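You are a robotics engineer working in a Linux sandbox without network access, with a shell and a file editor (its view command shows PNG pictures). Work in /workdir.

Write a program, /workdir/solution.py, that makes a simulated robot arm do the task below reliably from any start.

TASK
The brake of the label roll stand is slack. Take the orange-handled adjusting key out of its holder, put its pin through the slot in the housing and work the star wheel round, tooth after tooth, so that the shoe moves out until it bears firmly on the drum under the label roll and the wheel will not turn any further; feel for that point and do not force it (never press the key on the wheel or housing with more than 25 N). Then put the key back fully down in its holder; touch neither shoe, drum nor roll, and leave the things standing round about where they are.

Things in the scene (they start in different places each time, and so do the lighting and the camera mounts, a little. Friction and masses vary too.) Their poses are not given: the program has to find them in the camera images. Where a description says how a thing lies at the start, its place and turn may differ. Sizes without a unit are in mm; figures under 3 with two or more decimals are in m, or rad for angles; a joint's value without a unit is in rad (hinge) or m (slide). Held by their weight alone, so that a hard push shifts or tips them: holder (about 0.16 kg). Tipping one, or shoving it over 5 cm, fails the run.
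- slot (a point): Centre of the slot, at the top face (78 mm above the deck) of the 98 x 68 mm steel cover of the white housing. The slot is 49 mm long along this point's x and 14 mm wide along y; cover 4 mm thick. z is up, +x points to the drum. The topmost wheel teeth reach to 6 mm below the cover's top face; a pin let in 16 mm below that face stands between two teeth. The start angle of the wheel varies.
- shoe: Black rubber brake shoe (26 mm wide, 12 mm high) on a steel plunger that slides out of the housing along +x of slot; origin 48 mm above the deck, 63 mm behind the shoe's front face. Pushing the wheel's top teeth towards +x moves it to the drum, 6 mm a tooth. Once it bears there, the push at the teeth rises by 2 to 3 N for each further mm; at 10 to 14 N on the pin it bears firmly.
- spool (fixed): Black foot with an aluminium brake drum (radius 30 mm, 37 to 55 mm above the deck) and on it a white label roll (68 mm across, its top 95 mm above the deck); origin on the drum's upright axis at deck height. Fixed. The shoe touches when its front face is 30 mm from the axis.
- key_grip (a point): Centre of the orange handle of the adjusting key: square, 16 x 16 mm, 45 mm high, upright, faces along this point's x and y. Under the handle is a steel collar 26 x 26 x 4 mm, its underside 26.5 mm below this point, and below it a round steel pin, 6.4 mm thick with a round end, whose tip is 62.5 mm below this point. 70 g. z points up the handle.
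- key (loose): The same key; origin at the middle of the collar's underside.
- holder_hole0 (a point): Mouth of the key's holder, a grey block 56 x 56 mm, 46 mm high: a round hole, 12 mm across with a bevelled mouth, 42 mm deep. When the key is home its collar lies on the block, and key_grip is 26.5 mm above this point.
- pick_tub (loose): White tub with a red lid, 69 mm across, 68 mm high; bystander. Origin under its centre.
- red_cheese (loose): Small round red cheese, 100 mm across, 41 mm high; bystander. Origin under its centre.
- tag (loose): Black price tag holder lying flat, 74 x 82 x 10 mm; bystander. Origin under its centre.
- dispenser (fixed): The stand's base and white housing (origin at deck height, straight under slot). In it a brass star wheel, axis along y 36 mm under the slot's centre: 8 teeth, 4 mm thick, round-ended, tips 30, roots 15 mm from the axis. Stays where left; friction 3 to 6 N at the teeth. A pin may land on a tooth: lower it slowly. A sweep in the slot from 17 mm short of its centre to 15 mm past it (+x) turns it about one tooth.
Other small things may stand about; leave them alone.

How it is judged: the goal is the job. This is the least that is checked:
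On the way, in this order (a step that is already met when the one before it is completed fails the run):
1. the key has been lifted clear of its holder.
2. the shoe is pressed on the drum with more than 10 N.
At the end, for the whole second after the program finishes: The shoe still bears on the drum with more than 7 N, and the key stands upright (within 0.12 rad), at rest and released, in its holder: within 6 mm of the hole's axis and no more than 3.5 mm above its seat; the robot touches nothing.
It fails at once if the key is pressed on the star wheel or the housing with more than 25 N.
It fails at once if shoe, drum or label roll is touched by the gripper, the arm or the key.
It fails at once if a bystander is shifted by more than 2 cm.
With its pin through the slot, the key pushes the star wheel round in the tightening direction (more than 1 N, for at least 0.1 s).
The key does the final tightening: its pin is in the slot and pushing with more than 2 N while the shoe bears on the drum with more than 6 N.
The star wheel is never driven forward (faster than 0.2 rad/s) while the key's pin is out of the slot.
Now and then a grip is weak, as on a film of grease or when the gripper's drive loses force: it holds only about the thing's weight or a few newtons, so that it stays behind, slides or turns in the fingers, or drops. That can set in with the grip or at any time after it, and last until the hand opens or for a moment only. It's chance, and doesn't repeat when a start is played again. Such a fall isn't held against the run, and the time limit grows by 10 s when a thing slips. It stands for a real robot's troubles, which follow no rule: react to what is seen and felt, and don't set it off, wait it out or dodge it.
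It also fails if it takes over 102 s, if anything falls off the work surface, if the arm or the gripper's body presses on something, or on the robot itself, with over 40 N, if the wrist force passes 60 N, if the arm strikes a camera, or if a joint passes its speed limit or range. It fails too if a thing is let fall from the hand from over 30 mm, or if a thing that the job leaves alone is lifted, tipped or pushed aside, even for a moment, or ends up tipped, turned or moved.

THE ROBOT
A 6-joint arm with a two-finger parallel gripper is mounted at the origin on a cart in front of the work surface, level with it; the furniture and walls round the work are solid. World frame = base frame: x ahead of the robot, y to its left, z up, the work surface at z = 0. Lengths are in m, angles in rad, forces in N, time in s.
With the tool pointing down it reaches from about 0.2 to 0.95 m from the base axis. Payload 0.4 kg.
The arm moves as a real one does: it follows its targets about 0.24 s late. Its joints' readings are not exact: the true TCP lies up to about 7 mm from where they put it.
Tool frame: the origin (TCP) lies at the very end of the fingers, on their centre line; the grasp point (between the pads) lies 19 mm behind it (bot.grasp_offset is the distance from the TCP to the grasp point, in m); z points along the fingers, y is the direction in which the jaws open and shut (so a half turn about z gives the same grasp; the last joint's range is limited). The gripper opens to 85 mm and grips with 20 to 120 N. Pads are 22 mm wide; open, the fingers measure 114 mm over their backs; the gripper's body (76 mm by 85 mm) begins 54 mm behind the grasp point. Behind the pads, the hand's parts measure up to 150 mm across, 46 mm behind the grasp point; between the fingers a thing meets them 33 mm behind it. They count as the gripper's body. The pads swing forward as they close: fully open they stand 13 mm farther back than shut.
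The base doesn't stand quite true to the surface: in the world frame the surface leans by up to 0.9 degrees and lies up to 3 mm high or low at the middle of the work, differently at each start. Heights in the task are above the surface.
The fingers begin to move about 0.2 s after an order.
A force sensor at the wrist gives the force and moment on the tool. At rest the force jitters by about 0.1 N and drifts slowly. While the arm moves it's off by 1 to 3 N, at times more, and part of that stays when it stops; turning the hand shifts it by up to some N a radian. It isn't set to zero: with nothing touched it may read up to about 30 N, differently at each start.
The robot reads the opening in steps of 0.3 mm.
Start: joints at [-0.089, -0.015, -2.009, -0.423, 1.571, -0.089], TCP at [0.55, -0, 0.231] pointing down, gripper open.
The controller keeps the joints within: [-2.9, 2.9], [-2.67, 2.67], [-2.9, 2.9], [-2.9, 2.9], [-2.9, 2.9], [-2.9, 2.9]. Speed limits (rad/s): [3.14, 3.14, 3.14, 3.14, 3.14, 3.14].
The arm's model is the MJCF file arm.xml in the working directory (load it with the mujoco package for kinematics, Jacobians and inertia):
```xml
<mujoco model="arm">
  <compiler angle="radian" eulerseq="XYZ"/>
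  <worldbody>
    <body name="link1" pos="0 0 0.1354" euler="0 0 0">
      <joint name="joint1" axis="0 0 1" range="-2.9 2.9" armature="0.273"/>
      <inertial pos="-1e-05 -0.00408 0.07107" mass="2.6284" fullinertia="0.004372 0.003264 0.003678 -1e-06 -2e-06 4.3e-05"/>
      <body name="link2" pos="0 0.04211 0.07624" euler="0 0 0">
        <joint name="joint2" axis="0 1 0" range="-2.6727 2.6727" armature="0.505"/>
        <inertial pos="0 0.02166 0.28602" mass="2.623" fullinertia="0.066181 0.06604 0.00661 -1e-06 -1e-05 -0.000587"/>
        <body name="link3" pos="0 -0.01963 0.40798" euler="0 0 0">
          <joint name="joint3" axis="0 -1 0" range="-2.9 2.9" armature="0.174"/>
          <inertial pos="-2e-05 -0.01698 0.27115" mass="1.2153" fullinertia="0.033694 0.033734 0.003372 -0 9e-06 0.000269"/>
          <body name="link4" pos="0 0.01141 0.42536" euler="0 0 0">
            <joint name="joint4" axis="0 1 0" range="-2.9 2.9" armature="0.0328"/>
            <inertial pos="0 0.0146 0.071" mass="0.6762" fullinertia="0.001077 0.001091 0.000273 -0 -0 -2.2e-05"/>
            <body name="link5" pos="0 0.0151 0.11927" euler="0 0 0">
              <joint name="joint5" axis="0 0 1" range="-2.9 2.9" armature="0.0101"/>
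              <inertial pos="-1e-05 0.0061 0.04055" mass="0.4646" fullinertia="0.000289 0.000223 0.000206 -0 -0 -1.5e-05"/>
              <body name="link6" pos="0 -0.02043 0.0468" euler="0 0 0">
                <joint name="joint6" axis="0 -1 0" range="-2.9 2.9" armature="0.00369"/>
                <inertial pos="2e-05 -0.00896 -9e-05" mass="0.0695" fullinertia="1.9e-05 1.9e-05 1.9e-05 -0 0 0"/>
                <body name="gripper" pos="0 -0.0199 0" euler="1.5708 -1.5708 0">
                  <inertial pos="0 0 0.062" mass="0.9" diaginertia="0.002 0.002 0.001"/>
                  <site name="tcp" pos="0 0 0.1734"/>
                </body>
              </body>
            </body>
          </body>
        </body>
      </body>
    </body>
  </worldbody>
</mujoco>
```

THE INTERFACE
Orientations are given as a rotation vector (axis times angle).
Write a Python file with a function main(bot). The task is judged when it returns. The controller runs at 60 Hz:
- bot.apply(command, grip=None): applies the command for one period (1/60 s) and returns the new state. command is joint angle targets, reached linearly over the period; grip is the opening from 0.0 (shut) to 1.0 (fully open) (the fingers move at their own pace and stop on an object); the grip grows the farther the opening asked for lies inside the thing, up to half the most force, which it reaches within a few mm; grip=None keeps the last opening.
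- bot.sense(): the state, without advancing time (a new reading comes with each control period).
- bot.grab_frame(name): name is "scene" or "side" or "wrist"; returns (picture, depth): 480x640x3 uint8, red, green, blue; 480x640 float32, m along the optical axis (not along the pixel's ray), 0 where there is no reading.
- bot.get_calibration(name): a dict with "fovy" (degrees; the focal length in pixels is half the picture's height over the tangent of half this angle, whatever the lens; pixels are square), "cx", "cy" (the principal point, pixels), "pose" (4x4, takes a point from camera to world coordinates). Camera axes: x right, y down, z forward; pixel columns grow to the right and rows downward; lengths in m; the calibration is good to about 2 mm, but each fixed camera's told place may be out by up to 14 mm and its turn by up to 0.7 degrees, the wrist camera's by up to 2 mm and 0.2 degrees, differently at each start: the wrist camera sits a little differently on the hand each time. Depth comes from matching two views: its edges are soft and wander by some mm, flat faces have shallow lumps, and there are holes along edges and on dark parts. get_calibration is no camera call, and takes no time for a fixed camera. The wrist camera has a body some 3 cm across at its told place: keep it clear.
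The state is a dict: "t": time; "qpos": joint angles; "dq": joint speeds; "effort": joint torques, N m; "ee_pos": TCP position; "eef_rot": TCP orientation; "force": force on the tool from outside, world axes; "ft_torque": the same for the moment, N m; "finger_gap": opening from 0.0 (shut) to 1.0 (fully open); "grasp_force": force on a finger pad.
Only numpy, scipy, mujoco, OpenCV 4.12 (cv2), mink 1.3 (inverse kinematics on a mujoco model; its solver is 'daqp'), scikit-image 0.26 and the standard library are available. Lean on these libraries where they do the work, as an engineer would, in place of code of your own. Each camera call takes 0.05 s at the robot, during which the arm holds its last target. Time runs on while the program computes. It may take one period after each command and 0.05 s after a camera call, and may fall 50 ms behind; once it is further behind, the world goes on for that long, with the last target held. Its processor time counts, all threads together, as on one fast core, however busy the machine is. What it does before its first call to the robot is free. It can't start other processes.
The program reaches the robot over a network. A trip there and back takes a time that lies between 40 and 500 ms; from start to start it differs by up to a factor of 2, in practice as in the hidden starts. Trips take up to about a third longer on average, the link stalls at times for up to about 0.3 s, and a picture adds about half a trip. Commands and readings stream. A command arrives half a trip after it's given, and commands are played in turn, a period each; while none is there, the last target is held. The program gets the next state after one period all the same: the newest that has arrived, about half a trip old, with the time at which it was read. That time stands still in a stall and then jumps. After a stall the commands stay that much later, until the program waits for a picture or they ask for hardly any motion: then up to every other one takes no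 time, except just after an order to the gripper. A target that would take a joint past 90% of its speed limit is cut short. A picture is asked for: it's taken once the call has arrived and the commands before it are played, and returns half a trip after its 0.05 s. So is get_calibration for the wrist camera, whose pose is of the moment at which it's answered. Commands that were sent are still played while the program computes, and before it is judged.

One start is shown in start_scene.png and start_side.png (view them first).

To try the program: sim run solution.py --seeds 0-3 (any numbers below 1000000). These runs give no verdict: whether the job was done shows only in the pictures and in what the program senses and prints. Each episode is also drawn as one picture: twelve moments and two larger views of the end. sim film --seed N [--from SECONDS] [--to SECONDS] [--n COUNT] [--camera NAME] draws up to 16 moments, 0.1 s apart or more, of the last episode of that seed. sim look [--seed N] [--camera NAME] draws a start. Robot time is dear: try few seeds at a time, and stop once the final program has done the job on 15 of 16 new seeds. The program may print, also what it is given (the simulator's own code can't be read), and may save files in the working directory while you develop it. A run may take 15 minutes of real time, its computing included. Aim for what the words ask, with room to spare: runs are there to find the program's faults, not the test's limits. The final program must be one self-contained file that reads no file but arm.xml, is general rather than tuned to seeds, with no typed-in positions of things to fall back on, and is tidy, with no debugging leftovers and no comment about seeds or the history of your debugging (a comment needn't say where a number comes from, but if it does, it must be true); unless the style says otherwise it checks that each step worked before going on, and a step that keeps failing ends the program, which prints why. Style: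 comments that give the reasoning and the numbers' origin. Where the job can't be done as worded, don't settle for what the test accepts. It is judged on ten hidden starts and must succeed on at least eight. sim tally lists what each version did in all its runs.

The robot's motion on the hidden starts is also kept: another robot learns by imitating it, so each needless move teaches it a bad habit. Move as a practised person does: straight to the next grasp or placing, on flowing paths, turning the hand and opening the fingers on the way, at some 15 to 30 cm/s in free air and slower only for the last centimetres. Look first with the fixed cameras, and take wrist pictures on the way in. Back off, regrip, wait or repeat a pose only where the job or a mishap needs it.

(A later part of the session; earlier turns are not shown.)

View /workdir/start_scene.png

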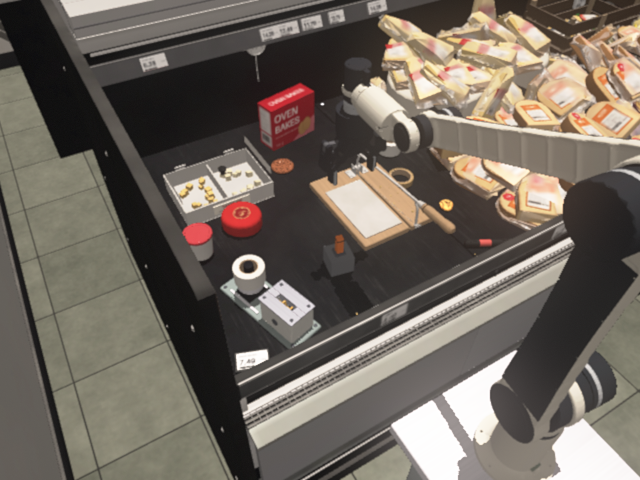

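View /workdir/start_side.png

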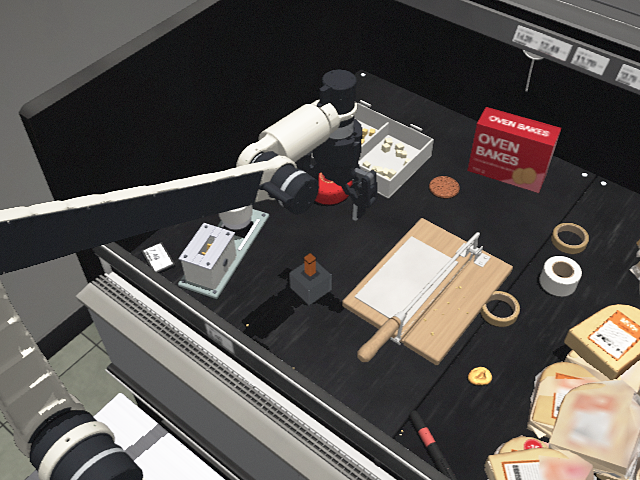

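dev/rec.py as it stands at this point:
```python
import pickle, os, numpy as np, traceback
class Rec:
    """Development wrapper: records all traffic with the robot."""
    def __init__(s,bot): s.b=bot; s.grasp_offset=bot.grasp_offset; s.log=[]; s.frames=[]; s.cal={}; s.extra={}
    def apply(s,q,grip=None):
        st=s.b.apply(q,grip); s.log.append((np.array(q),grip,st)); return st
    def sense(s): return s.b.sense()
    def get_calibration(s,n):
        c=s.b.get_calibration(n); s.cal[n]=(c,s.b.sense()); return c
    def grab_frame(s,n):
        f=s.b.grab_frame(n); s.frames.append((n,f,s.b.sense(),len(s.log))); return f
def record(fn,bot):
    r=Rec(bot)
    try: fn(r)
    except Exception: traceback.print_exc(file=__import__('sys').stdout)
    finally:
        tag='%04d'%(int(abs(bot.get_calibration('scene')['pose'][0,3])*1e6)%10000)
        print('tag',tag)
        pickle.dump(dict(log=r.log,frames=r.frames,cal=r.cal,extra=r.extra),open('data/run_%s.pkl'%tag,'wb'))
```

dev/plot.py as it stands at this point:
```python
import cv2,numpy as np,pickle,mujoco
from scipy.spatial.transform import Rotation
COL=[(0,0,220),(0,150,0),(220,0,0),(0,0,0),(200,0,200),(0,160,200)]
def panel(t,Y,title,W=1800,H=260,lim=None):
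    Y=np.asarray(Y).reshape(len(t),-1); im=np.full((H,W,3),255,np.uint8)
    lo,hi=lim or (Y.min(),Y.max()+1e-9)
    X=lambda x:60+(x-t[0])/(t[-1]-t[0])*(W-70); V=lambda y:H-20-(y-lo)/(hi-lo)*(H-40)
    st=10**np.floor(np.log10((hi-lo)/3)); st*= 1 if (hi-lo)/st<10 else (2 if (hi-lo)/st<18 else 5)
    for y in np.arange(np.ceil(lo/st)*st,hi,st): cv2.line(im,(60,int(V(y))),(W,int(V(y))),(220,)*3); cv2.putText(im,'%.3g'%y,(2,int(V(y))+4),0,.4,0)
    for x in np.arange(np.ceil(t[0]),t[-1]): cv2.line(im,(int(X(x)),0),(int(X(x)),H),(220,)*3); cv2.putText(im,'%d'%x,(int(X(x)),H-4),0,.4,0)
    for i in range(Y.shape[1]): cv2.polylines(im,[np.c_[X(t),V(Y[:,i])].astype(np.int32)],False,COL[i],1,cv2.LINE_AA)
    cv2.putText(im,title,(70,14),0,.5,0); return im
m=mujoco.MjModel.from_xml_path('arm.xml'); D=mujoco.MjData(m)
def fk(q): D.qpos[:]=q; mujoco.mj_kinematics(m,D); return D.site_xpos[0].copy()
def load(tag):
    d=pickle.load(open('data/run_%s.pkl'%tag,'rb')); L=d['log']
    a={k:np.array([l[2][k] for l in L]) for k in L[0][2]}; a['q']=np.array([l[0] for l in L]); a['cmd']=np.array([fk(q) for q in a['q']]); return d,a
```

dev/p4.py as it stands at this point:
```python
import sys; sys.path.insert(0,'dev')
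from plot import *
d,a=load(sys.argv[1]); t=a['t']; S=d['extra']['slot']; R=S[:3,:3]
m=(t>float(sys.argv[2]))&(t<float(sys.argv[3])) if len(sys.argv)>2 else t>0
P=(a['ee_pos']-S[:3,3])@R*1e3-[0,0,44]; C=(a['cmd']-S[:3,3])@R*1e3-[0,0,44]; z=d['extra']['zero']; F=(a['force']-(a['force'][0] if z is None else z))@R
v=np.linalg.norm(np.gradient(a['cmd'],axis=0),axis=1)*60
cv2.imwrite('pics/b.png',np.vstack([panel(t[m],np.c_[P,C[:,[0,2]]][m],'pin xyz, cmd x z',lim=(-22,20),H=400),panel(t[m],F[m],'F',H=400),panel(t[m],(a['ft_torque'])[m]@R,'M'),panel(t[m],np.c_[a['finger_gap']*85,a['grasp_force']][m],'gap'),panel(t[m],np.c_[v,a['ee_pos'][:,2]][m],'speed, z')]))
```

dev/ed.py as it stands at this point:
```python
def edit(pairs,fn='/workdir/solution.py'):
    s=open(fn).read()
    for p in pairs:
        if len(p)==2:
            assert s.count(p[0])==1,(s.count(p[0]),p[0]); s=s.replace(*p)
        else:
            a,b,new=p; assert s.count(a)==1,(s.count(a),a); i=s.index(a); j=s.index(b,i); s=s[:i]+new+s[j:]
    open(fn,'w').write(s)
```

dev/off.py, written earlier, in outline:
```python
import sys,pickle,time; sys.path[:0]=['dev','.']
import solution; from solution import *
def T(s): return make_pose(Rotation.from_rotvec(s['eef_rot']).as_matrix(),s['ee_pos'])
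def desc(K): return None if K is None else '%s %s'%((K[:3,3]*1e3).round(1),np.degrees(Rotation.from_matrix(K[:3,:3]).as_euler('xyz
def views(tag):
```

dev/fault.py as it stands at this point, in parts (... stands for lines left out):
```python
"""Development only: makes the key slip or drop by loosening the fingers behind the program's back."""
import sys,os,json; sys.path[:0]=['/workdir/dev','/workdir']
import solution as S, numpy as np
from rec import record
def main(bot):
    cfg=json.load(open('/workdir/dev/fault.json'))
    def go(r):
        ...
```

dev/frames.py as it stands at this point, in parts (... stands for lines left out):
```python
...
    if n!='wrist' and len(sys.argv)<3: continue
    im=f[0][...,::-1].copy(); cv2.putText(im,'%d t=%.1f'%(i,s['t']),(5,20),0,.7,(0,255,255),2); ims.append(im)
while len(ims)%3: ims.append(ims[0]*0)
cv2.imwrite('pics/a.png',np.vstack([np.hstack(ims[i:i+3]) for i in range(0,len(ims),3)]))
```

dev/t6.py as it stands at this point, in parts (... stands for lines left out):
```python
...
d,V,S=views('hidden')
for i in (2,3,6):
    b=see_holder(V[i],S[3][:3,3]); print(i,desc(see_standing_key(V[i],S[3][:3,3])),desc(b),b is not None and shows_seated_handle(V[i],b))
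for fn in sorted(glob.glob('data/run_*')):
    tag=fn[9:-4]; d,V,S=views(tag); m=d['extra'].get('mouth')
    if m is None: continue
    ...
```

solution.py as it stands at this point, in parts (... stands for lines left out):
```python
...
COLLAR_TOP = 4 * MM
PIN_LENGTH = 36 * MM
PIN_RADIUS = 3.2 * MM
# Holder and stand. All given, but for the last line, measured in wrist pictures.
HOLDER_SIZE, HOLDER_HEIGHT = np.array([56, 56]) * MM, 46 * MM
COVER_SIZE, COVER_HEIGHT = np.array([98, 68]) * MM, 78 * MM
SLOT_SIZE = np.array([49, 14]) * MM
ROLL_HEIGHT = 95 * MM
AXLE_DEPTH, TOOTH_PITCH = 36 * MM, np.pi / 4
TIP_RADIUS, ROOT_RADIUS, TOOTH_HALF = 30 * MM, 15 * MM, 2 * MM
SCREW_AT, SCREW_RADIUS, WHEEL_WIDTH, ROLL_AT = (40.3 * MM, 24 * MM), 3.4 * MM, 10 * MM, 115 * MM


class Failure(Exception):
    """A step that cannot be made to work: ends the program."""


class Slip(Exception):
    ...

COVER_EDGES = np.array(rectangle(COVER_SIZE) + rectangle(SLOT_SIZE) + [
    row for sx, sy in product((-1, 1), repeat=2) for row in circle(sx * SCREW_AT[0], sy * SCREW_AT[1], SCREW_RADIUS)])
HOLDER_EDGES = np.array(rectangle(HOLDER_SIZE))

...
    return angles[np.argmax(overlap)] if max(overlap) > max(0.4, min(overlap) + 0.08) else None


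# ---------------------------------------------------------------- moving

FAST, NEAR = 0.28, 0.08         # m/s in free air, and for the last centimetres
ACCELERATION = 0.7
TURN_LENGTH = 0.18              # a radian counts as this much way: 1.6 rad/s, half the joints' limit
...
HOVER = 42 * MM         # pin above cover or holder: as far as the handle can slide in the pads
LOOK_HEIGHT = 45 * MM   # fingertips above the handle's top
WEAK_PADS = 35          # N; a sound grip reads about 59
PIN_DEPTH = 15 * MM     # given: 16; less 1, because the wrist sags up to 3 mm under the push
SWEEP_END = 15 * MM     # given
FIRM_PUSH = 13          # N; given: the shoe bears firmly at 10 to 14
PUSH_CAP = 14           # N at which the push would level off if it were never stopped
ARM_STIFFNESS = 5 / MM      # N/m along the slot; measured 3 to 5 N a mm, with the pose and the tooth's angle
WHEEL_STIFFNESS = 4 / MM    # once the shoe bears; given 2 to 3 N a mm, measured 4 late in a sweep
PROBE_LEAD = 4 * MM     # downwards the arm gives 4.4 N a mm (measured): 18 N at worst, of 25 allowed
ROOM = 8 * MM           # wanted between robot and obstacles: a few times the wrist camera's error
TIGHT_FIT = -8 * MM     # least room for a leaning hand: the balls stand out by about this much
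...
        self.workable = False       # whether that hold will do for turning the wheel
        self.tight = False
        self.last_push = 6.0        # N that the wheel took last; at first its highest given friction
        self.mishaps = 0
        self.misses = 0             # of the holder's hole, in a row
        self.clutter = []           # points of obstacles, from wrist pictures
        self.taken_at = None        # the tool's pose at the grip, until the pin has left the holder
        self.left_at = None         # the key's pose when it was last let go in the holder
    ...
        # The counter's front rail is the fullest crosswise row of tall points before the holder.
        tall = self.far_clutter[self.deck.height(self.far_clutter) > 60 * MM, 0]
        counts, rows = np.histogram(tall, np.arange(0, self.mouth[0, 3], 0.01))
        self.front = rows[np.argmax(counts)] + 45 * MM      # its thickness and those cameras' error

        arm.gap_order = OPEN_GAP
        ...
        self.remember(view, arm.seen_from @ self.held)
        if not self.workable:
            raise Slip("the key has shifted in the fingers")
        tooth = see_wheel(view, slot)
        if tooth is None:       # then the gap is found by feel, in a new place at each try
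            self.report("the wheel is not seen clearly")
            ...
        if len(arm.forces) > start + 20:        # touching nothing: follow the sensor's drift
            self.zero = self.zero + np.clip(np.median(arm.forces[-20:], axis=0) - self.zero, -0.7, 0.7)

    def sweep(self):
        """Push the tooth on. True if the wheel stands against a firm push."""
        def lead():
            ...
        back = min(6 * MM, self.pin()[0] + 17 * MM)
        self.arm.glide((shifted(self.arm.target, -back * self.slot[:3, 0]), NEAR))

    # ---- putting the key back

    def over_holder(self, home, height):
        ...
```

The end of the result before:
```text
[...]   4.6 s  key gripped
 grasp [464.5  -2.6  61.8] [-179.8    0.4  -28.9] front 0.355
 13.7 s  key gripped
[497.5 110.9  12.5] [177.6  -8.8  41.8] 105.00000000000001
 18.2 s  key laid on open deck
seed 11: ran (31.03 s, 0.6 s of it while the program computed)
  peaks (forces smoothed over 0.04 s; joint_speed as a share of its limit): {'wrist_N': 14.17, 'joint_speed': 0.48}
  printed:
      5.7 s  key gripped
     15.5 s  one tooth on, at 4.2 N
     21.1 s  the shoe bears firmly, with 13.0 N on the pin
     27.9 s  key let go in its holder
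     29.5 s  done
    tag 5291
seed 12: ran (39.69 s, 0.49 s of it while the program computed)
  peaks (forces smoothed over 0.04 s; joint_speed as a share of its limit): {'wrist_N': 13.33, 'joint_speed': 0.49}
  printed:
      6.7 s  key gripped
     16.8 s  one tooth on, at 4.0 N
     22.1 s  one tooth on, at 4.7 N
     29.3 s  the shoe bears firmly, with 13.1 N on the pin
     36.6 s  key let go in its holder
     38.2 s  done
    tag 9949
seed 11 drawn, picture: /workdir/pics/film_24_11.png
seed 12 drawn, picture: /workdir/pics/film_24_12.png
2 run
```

```bash
cd /workdir; sed -i 's/rows\[np.argmax(counts)\] + 45 \* MM/rows[np.argmax(counts)] + 55 * MM/' solution.py
cat > dev/verify.py <<'E'
"""Development only: after tightening, wait, push the same tooth again, and look at the shoe."""
import sys; sys.path[:0]=['/workdir/dev','/workdir']
import solution as S, numpy as np
from rec import record
def main(bot):
    def go(r):
        j=S.Job(r); j.survey(); j.grasp(j.find_key()); j.tighten(); a=j.arm
        a.wait(8); j.last_push=12; j.sweep(); j.ease_off()
        a.glide(*j.rising(),(j.pin_at(.06,.05),S.FAST)); a.look()
        r.extra.update({k:getattr(j,k,None) for k in ('slot','mouth','zero')})
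    record(go,bot)
E
sim run dev/verify.py --seeds 13; cat > dev/t8.py <<'E'
import sys; sys.path.insert(0,'dev')
from plot import *
d,a=load('7227'); S=d['extra']['slot']; R=S[:3,:3]; x=((a['ee_pos']-S[:3,3])@R)*1e3; F=(a['force']-d['extra']['zero'])@R; f=np.hypot(F[:,0],F[:,2])
im=np.full((480,900,3),255,np.uint8); m=(x[:,2]<34)&(abs(x[:,1])<8)
for k in range(0,16,2): cv2.line(im,(0,460-k*28),(900,460-k*28),(220,)*3); cv2.putText(im,'%d N'%k,(0,460-k*28),0,.4,0)
for k in range(-15,20,5): cv2.putText(im,'%d mm'%k,(400+k*22,475),0,.4,0)
for xi,fi,t in zip(x[m,0],f[m],a['t'][m]): cv2.circle(im,(int(400+xi*22),int(460-fi*28)),1,(0,0,255) if t>a['t'][m].max()-5 else (200,0,0),-1)
z=lambda i:cv2.resize(d['frames'][i][1][0][120:360,:,::-1][:,o[i]:o[i]+225],None,fx=2,fy=2)
o={4:90,5:200}
cv2.imwrite('pics/a.png',np.hstack([im,z(4),z(5)]))
E
python dev/t8.py
echo '{"after":"one tooth","delay":2.5,"dur":2.6,"gap":17.0}' > dev/fault.json; sim run dev/fault.py --seeds 14
echo '{"after":"key gripped","delay":-0.01,"dur":0.4,"gap":15.0}' > dev/fault.json; sim run dev/fault.py --seeds 15
```

View /workdir/pics/a.png

```text
seed 13: ran (36.77 s, 0.29 s of it while the program computed)
  peaks (forces smoothed over 0.04 s; joint_speed as a share of its limit): {'wrist_N': 14.76, 'joint_speed': 0.49}
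  printed:
      6.1 s  key gripped
     15.8 s  one tooth on, at 3.7 N
     22.1 s  the shoe bears firmly, with 13.0 N on the pin
    tag 7227
seed 13 drawn, picture: /workdir/pics/film_25_13.png
1 run
seed 14: ran (39.07 s, 0.39 s of it while the program computed)
  peaks (forces smoothed over 0.04 s; joint_speed as a share of its limit): {'wrist_N': 14.05, 'joint_speed': 0.48}
  printed:
      4.9 s  key gripped
     12.4 s  one tooth on, at 3.9 N
     16.3 s  the shoe bears firmly, with 13.6 N on the pin
     18.1 s  mishap: the fingers went from 15 to 10 mm
     27.3 s  key gripped
     35.6 s  key let go in its holder
     37.6 s  done
    tag 8706
seed 14 drawn, picture: /workdir/pics/film_26_14.png
1 run
seed 15: ran (38.23 s, 0.57 s of it while the program computed)
  peaks (forces smoothed over 0.04 s; joint_speed as a share of its limit): {'wrist_N': 12.71, 'joint_speed': 0.32}
  printed:
      5.4 s  key gripped
     12.8 s  one tooth on, at 4.4 N
     17.3 s  one tooth on, at 4.0 N
     21.8 s  one tooth on, at 3.8 N
     29.2 s  the shoe bears firmly, with 13.0 N on the pin
     35.3 s  key let go in its holder
     36.8 s  done
    tag 9436
seed 15 drawn, picture: /workdir/pics/film_27_15.png
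1 run
```

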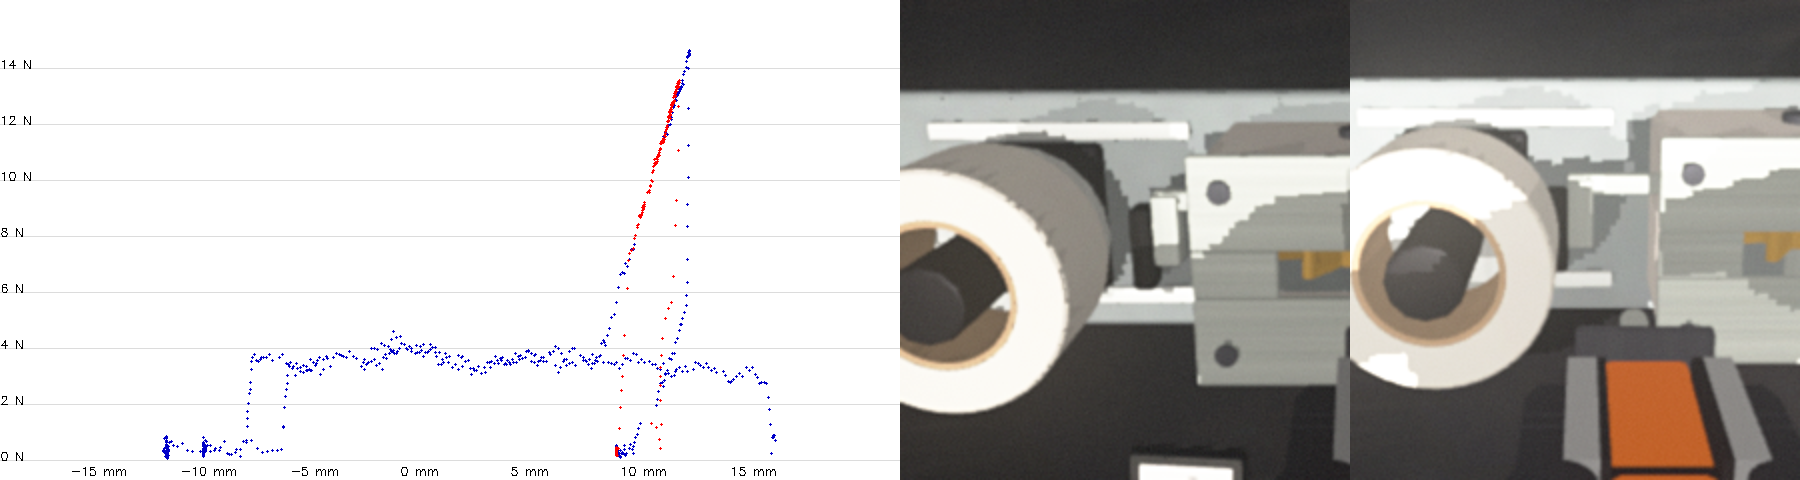

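```bash
cd /workdir; cp data/run_8706.pkl data/run_jam.pkl; python dev/p4.py jam 11 20; python - <<'E'
import sys; sys.path.insert(0,'dev')
from ed import edit
edit([
("PIN_DEPTH = 15","PIN_DEPTH = 15"),
("SCREW_AT, SCREW_RADIUS,","SHOE_TOP, SHOE_PER_TOOTH, DRUM_RADIUS, ROLL_RADIUS = 54 * MM, 6 * MM, 30 * MM, 34 * MM\nSCREW_AT, SCREW_RADIUS,"),
("\n\n# ---------------------------------------------------------------- moving",'''

def see_brake_gap(view, slot):
    """The gap between shoe and drum, good to a mm or two; None if they are not both seen."""
    points = local(slot, view.points(view.grid))
    ring = points[(abs(points[:, 2] - ROLL_HEIGHT + COVER_HEIGHT) < 2 * MM)
                  & (np.hypot(points[:, 0] - ROLL_AT, points[:, 1]) < 1.6 * ROLL_RADIUS)]
    if len(ring) < 100:
        return None
    drum = ring[:, 0].min() + ROLL_RADIUS - DRUM_RADIUS     # the roll stands out over the drum
    # Follow the plunger's top from the housing on: the shoe is the black band at its end.
    x, y = np.meshgrid(np.arange(COVER_SIZE[0] / 2, drum + 2 * MM, 0.25 * MM), np.arange(-8, 9) * MM)
    pixels = view.project(place(slot, np.dstack([x, y, 0 * x + SHOE_TOP - COVER_HEIGHT])))
    value = np.median(cv2.remap(view.hsv[..., 2], pixels.astype(np.float32), None, cv2.INTER_LINEAR), axis=0)
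    see_brake_gap.dbg = x[0], value, drum
    black = value < 1.5 * value.min() + 8
    return drum - x[0, np.argmax(black)] - 6.5 * MM


# ---------------------------------------------------------------- moving'''),
])
E
cat > dev/t9.py <<'E'
from off import *
from plot import load,panel
import glob
ims=[]
for fn in sorted(glob.glob('data/run_*')):
    tag=fn[9:-4]; d,V,S=views(tag); sl=d['extra'].get('slot')
    if d['extra'].get('zero') is None: continue
    _,a=load(tag); P=local(sl,a['ee_pos']); 
    i=[i for i in V if d['frames'][i][0]=='wrist' and np.hypot(*local(sl,S[i][:3,3])[:2])<.04 and d['frames'][i][2]['grasp_force']>5][0]
    v=V[i]; sl=see_face(v,sl,COVER_SIZE,COVER_EDGES,.1); th=see_wheel(v,sl); g=see_brake_gap(v,sl); x,val,drum=see_brake_gap.dbg
    b=[b for b,c in v.orange_blobs() if np.linalg.norm(c-S[i][:3,3])<.05][0]; K,_=fit_handle(v,b,[S[i]@UPRIGHT_HOLD],np.array([.01,.05,.01])); H=np.linalg.inv(S[i])@K
    tip=np.array([local(sl,place(T(l[2])@H,PIN_TIP)) for l in d['log']]); F=(a['force']-d['extra']['zero'])@sl[:3,:3]; f=ndimage.uniform_filter1d(np.hypot(F[:,0],F[:,2]),4)
    ins=(tip[:,2]<-.011)&(abs(tip[:,1])<.006)&(abs(tip[:,0])<.02); k=np.argmax((f>12.5)&ins); n=ndimage.label(ins[:k+1])[1]-1
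    e=entry_point(th); ang=th%TOOTH_PITCH+TOOTH_PITCH*np.arange(-2,2); th0=ang[TIP_RADIUS*np.sin(ang)>e][0]
    turned=n*TOOTH_PITCH+tooth_pushed_to(tip[k,0])-th0
    k0=k-np.argmax(f[k::-1]<8.5)
    print(tag,'gap %.1f turned %.1f diff %.1f  drum %.1f  slope %.1f  tip'%(g*1e3,turned/TOOTH_PITCH*6,turned/TOOTH_PITCH*6-g*1e3,drum*1e3,(f[k]-f[k0])/(tip[k,0]-tip[k0,0])/1e3),tip[k]*1e3,F[k],'peak %.1f'%f[ins].max())
    ims.append(panel(x*1e3,val,tag,W=600,H=200))
while len(ims)%3: ims.append(ims[0]*0)
cv2.imwrite('pics/a.png',np.vstack([np.hstack(ims[i:i+3]) for i in range(0,len(ims),3)]))
E
OMP_NUM_THREADS=1 python dev/t9.py
```

View /workdir/pics/a.png

View /workdir/pics/b.png

```text
1222 gap 19.1 turned 19.8 diff 0.6  drum 86.9  slope 3.5  tip [  2.314  -0.029 -15.314] [-11.563  -0.316   5.164] peak 16.5
4377 gap 17.5 turned 17.4 diff -0.0  drum 85.7  slope 4.8  tip [ -3.239  -0.503 -18.653] [-11.818  -0.221   4.306] peak 13.5
4811 gap 14.7 turned 15.0 diff 0.3  drum 82.2  slope 5.2  tip [  4.948  -1.843 -16.362] [-11.108   0.941   6.26 ] peak 15.8
4880 gap 13.3 turned 14.5 diff 1.2  drum 83.3  slope 2.6  tip [ -6.816  -1.611 -18.413] [-12.29   -0.112   2.364] peak 13.5
5291 gap 11.2 turned 11.5 diff 0.3  drum 83.5  slope 3.1  tip [ 10.108   0.297 -16.012] [-11.52    0.521   5.564] peak 15.2
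6134 gap 16.3 turned 16.9 diff 0.7  drum 87.0  slope 3.1  tip [  3.415  -0.72  -15.269] [-11.69   -0.375   5.24 ] peak 15.8
6960 gap 14.2 turned 14.2 diff -0.1  drum 86.5  slope 4.2  tip [ -2.123  -0.838 -17.462] [-12.565  -0.324   3.887] peak 16.4
7227 gap 11.1 turned 11.6 diff 0.5  drum 82.6  slope 3.0  tip [ 10.273  -0.515 -16.088] [-11.198  -1.234   5.943] peak 14.6
8706 gap 16.1 turned 4.5 diff -11.5  drum 85.3  slope 1.9  tip [ -1.612  -0.502 -14.131] [-10.003   0.914  11.181] peak 14.4
9436 gap 16.2 turned 16.9 diff 0.6  drum 85.7  slope 1.5  tip [ -0.636  -0.691 -17.383] [-12.042   0.227   3.481] peak 13.1
9767 gap 15.5 turned 16.3 diff 0.8  drum 85.3  slope 2.5  tip [ -2.894  -0.237 -18.187] [-12.148  -0.062   2.678] peak 13.4
9949 gap 13.0 turned 12.9 diff -0.1  drum 85.0  slope 2.7  tip [ -6.25   0.31 -19.01] [-12.172   0.051   3.23 ] peak 13.6
jam gap 16.1 turned 4.5 diff -11.5  drum 85.3  slope 1.9  tip [ -1.612  -0.502 -14.131] [-10.003   0.914  11.181] peak 14.4
```

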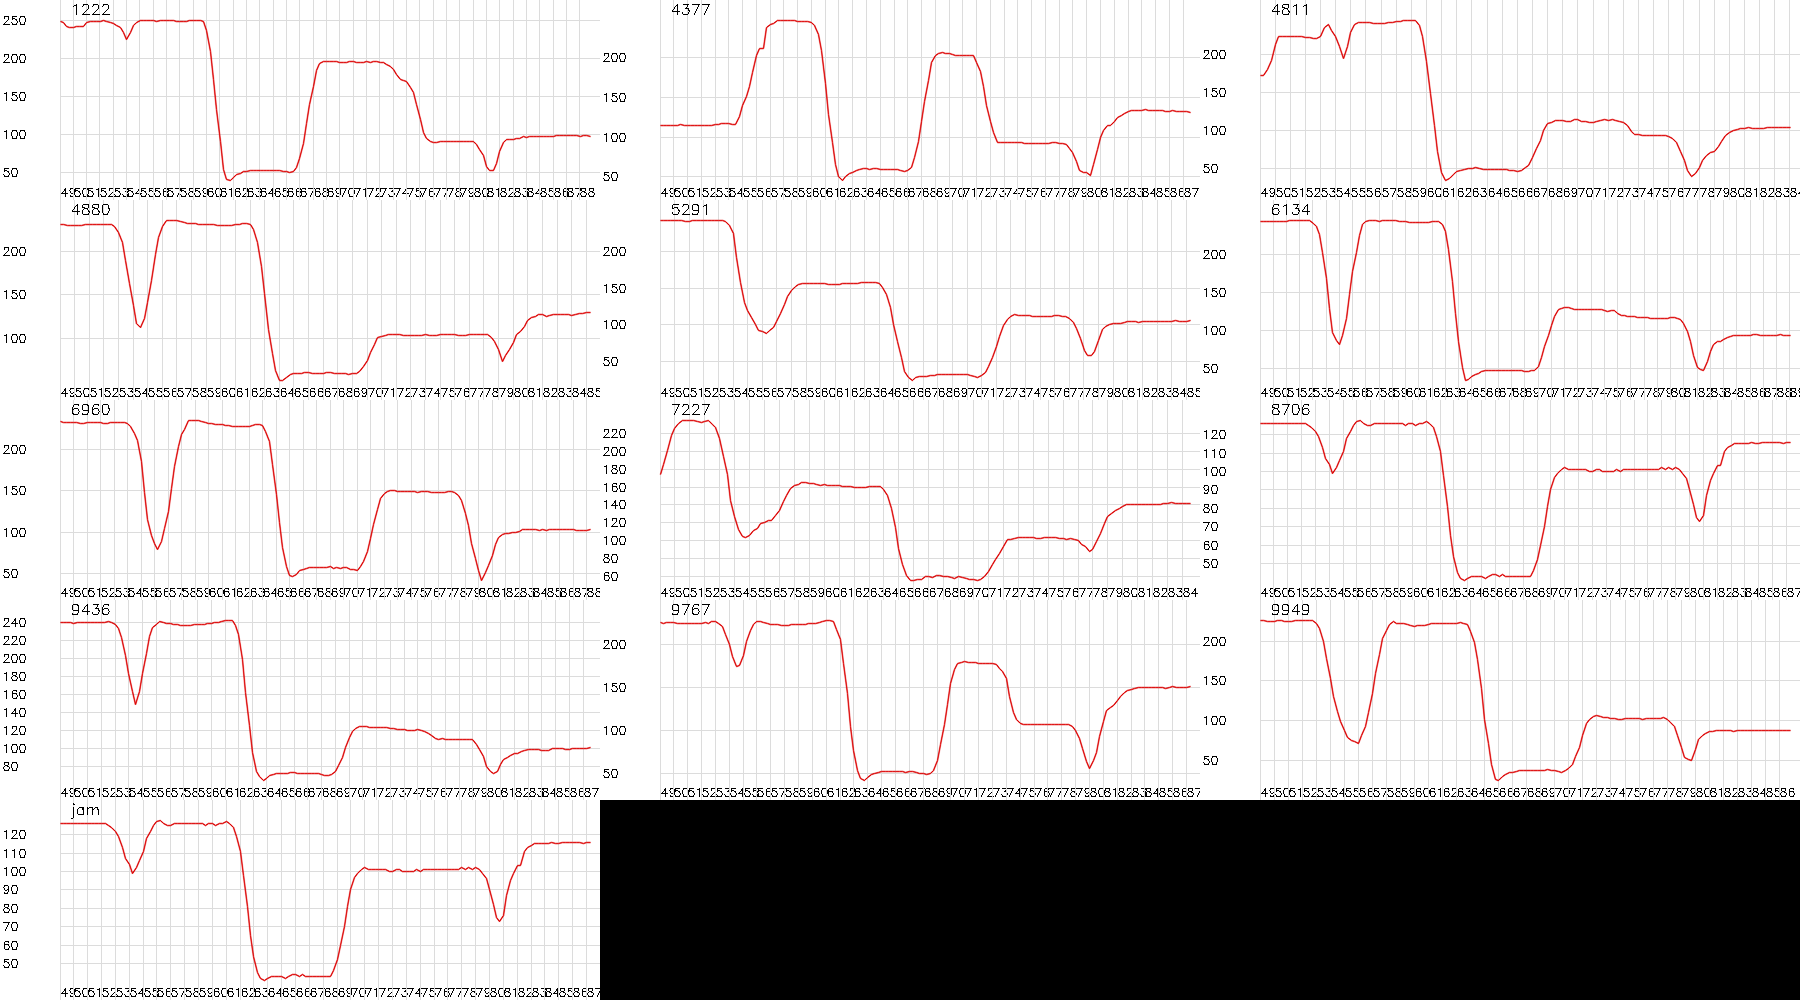

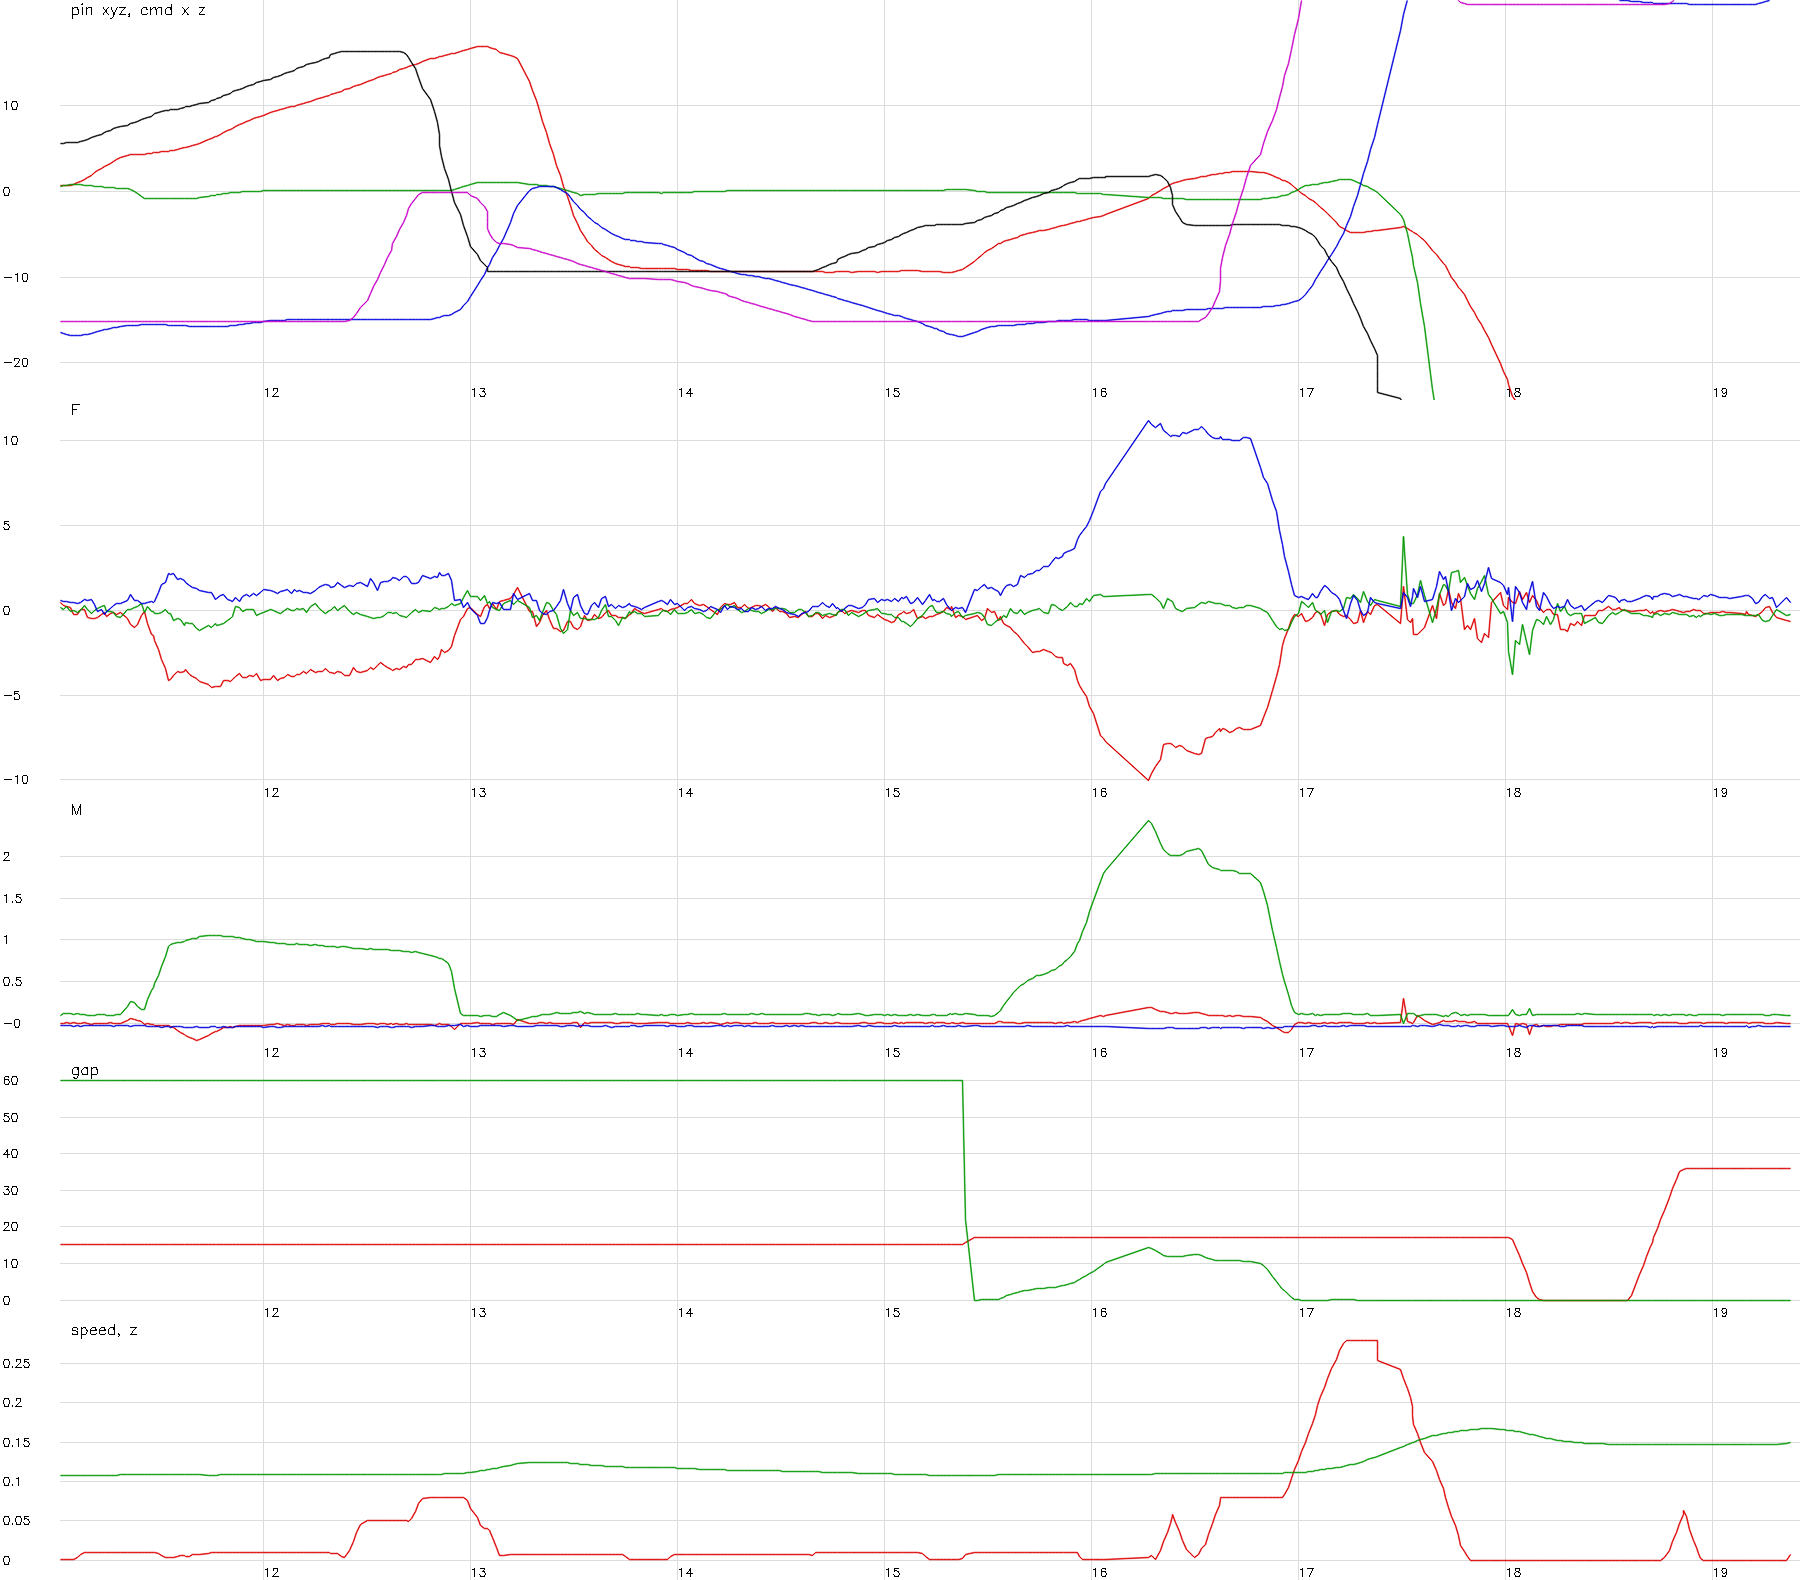

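```bash
cd /workdir; python - <<'E'
import sys; sys.path.insert(0,'dev')
from ed import edit
edit([
("    see_brake_gap.dbg","\n\n# ---------------------------------------------------------------- moving",'''    value = ndimage.maximum_filter1d(value, 7, origin=-3)       # thin dark lines are not the shoe
    return drum - x[0, np.argmax(value < 1.35 * value.min() + 6)] - SHOE_THICKNESS
'''),
("# Holder and stand.","HOLDER_SIZE","# Holder and stand. All given.\n"),
("SCREW_AT, SCREW_RADIUS,","\n\nclass Failure",'''# Measured in wrist pictures of the stand; the places are in the slot's frame.
SCREW_AT, SCREW_RADIUS = (40.3 * MM, 24 * MM), 3.4 * MM
WHEEL_WIDTH, SHOE_THICKNESS = 10 * MM, 6.5 * MM
ROLL_AT = 115 * MM      # give or take 3 mm
'''),
("FIRM_PUSH = 13 ","ARM_STIFFNESS =",'''FIRM_PUSH = 12.5        # N; given: the shoe bears firmly at 10 to 14
PUSH_CAP = 13           # N at which the push would level off, if never stopped, with the shoe near the drum
JAM_CAP = 17            # the same before that, when only a mishap can block the pin; 25 is allowed
'''),
("        tooth = see_wheel(view, slot)","    def loads",'''        tooth, gap = see_wheel(view, slot), see_brake_gap(view, slot)
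        if tooth is None:       # then a way in is found by feel, in a new place at each try
            self.report("the wheel is not seen clearly")
            tooth, gap = self.mishaps * TOOTH_PITCH / 3, None
        entry = entry_point(tooth)
        # The angle at which the tooth ahead of the pin will have brought the shoe to the drum.
        # If the push has contradicted the picture twice, it is the push that is believed.
        touching = -np.inf
        if gap is not None and self.early_stops < 2:
            self.report(f"the shoe is {gap / MM:.0f} mm from the drum")
            behind = np.arcsin(entry / TIP_RADIUS)
            touching = behind + (tooth - behind) % TOOTH_PITCH + gap * TURN_PER_SHOE
        arm.wait(0.1)
        self.zero, since = arm.force(6), len(arm.forces)
        arm.glide((self.pin_at(entry, 15 * MM), 2 * NEAR), (self.pin_at(entry, 0), NEAR), blend=10 * MM)

        for _ in range(7):      # 42 mm of shoe travel: more than lies between housing and drum
            self.lower_pin(since)
            since = len(arm.forces)
            if self.sweep(touching):
                return self.finish(touching)
            pushes = np.linalg.norm(self.loads(since)[:, [0, 2]], axis=1)
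            if pushes.max() < 1.5:      # half the least friction given
                raise Slip("the pin swept the slot without meeting a tooth")
            self.last_push = pushes[-30:].max()
            self.report(f"one tooth on, at {self.last_push:.1f} N")
            since = len(arm.forces)
            # A wheel that has begun to bear springs back a little when it is let go.
            tooth = tooth_pushed_to(SWEEP_END - self.last_push / ARM_STIFFNESS)
            entry = entry_point(np.clip(touching, tooth - 0.1, tooth))
            touching -= TOOTH_PITCH
            # Down to here no tooth can reach, however the wheel stands.
            clear = AXLE_DEPTH - np.sqrt(TIP_RADIUS**2 - entry**2) - 2 * MM
            # Any faster, and the joints' unequal lags swing the pin against the slot's side.
            arm.glide((self.pin_at(SWEEP_END, 0), 0.05), (self.pin_at(entry, 0), NEAR),
                      (self.pin_at(entry, -clear), 0.04), blend=5 * MM)
        raise Failure("the wheel turns but the shoe never bears")

'''),
("    def sweep(self)","    # ---- putting the key back",'''    def sweep(self, touching):
        """Push the tooth on. True if it stands against a firm push."""
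        def lead():
            # Were the wheel to stiffen from this very reading on, the push would level off at the cap.
            near = tooth_pushed_to(self.pin()[0]) > touching - GAP_ERROR * TURN_PER_SHOE
            cap = PUSH_CAP if near else JAM_CAP
            return cap / ARM_STIFFNESS + max(cap - max(self.push(), self.last_push), 0) / WHEEL_STIFFNESS

        return self.arm.feel(self.slot[:3, 0], SWEEP_END - self.pin()[0], lead, lambda: self.push() > FIRM_PUSH)

    def finish(self, touching):
        """Let go of the tooth, and make sure that it was the drum that stopped it."""
        arm, push = self.arm, self.push()
        x, y, z = (arm.force() - self.zero) @ self.slot[:3, :3]
        reached = tooth_pushed_to(local(self.slot, place(arm.pose @ self.held, PIN_TIP))[0])
        # The wheel follows the pin back until its friction holds the shoe's load. Let go fast,
        # it would run on past that. 8 mm: the arm's give, the wheel's, and 1 mm to spare.
        back = min(8 * MM, self.pin()[0] + 18 * MM) * self.slot[:3, 0]
        arm.glide((shifted(arm.target, -back / 4), NEAR), (shifted(arm.target, -back), 7 * MM), blend=0)
        # A key that has slid in the fingers can wedge in the wheel just as hard. A tooth, though,
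        # pushes back more than up or sideways, and stands where the picture said it would.
        if reached < touching - GAP_ERROR * TURN_PER_SHOE or -x < 0.8 * max(abs(y), abs(z)):
            self.early_stops += 1
            raise Slip("the pin is blocked, but not by the shoe on the drum")
        self.tight = True
        self.report(f"the shoe bears firmly, with {push:.1f} N on the pin")

'''),
("PROBE_LEAD = 4","TURN_PER_SHOE = TOOTH_PITCH / SHOE_PER_TOOTH\nGAP_ERROR = 1.5 * MM    # the gap seen and the travel then made were measured to agree within 1.2 mm\nPROBE_LEAD = 4"),
("        self.mishaps = 0\n","        self.mishaps = 0\n        self.early_stops = 0        # times that the pin was blocked before the shoe could bear\n"),
("good to a mm or two;","good to about 1 mm;"),
])
s=open('dev/verify.py').read().replace("j.sweep(); j.ease_off()","j.sweep(-np.inf); j.finish(-np.inf)"); open('dev/verify.py','w').write(s)
s=open('dev/t9.py').read().replace("; x,val,drum=see_brake_gap.dbg","; drum=0").replace("    ims.append(panel(x*1e3,val,tag,W=600,H=200))\n","").split("while len")[0]; open('dev/t9.py','w').write(s)
E
OMP_NUM_THREADS=1 python dev/t9.py | cut -c1-45; sim run dev/verify.py --seeds 13; python dev/t8.py
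echo '{"after":"one tooth","delay":2.5,"dur":3.6,"gap":17.0}' > dev/fault.json; sim run dev/fault.py --seeds 14
```

View /workdir/pics/a.png

```text
1222 gap 19.1 turned 19.8 diff 0.6  drum 0.0 
4377 gap 17.5 turned 17.4 diff -0.0  drum 0.0
4811 gap 14.7 turned 15.0 diff 0.3  drum 0.0 
4880 gap 13.3 turned 14.5 diff 1.2  drum 0.0 
5291 gap 11.2 turned 11.5 diff 0.3  drum 0.0 
6134 gap 16.3 turned 16.9 diff 0.7  drum 0.0 
6960 gap 14.5 turned 14.2 diff -0.3  drum 0.0
7227 gap 10.9 turned 11.6 diff 0.7  drum 0.0 
8706 gap 15.8 turned 4.5 diff -11.3  drum 0.0
9436 gap 16.2 turned 16.9 diff 0.6  drum 0.0 
9767 gap 15.8 turned 16.3 diff 0.6  drum 0.0 
9949 gap 13.0 turned 12.9 diff -0.1  drum 0.0
jam gap 15.8 turned 4.5 diff -11.3  drum 0.0 
seed 13: ran (37.43 s, 0.46 s of it while the program computed)
  peaks (forces smoothed over 0.04 s; joint_speed as a share of its limit): {'wrist_N': 13.85, 'joint_speed': 0.5}
  printed:
      5.4 s  key gripped
      8.3 s  the shoe is 10 mm from the drum
     15.0 s  one tooth on, at 3.7 N
     22.4 s  the shoe bears firmly, with 12.6 N on the pin
     34.1 s  the shoe bears firmly, with 12.5 N on the pin
    tag 7227
seed 13 drawn, picture: /workdir/pics/film_28_13.png
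1 run
seed 14: ran (42.58 s, 1.19 s of it while the program computed)
  peaks (forces smoothed over 0.04 s; joint_speed as a share of its limit): {'wrist_N': 12.56, 'joint_speed': 0.47}
  printed:
      5.1 s  key gripped
      7.7 s  the shoe is 15 mm from the drum
     12.2 s  one tooth on, at 4.1 N
     16.6 s  mishap: the pin is blocked, but not by the shoe on the drum
     19.2 s  mishap: the fingers went from 17 to 14 mm
     29.2 s  key gripped
     32.6 s  mishap: the key is not seen between the fingers
     34.7 s  mishap: the key is not seen between the fingers
     36.8 s  mishap: the key is not seen between the fingers
     38.9 s  mishap: the key is not seen between the fingers
     41.0 s  mishap: the key is not seen between the fingers
     41.0 s  giving up: the key keeps slipping or will not go where it should
    tag 8706
seed 14 drawn, picture: /workdir/pics/film_29_14.png
1 run
```

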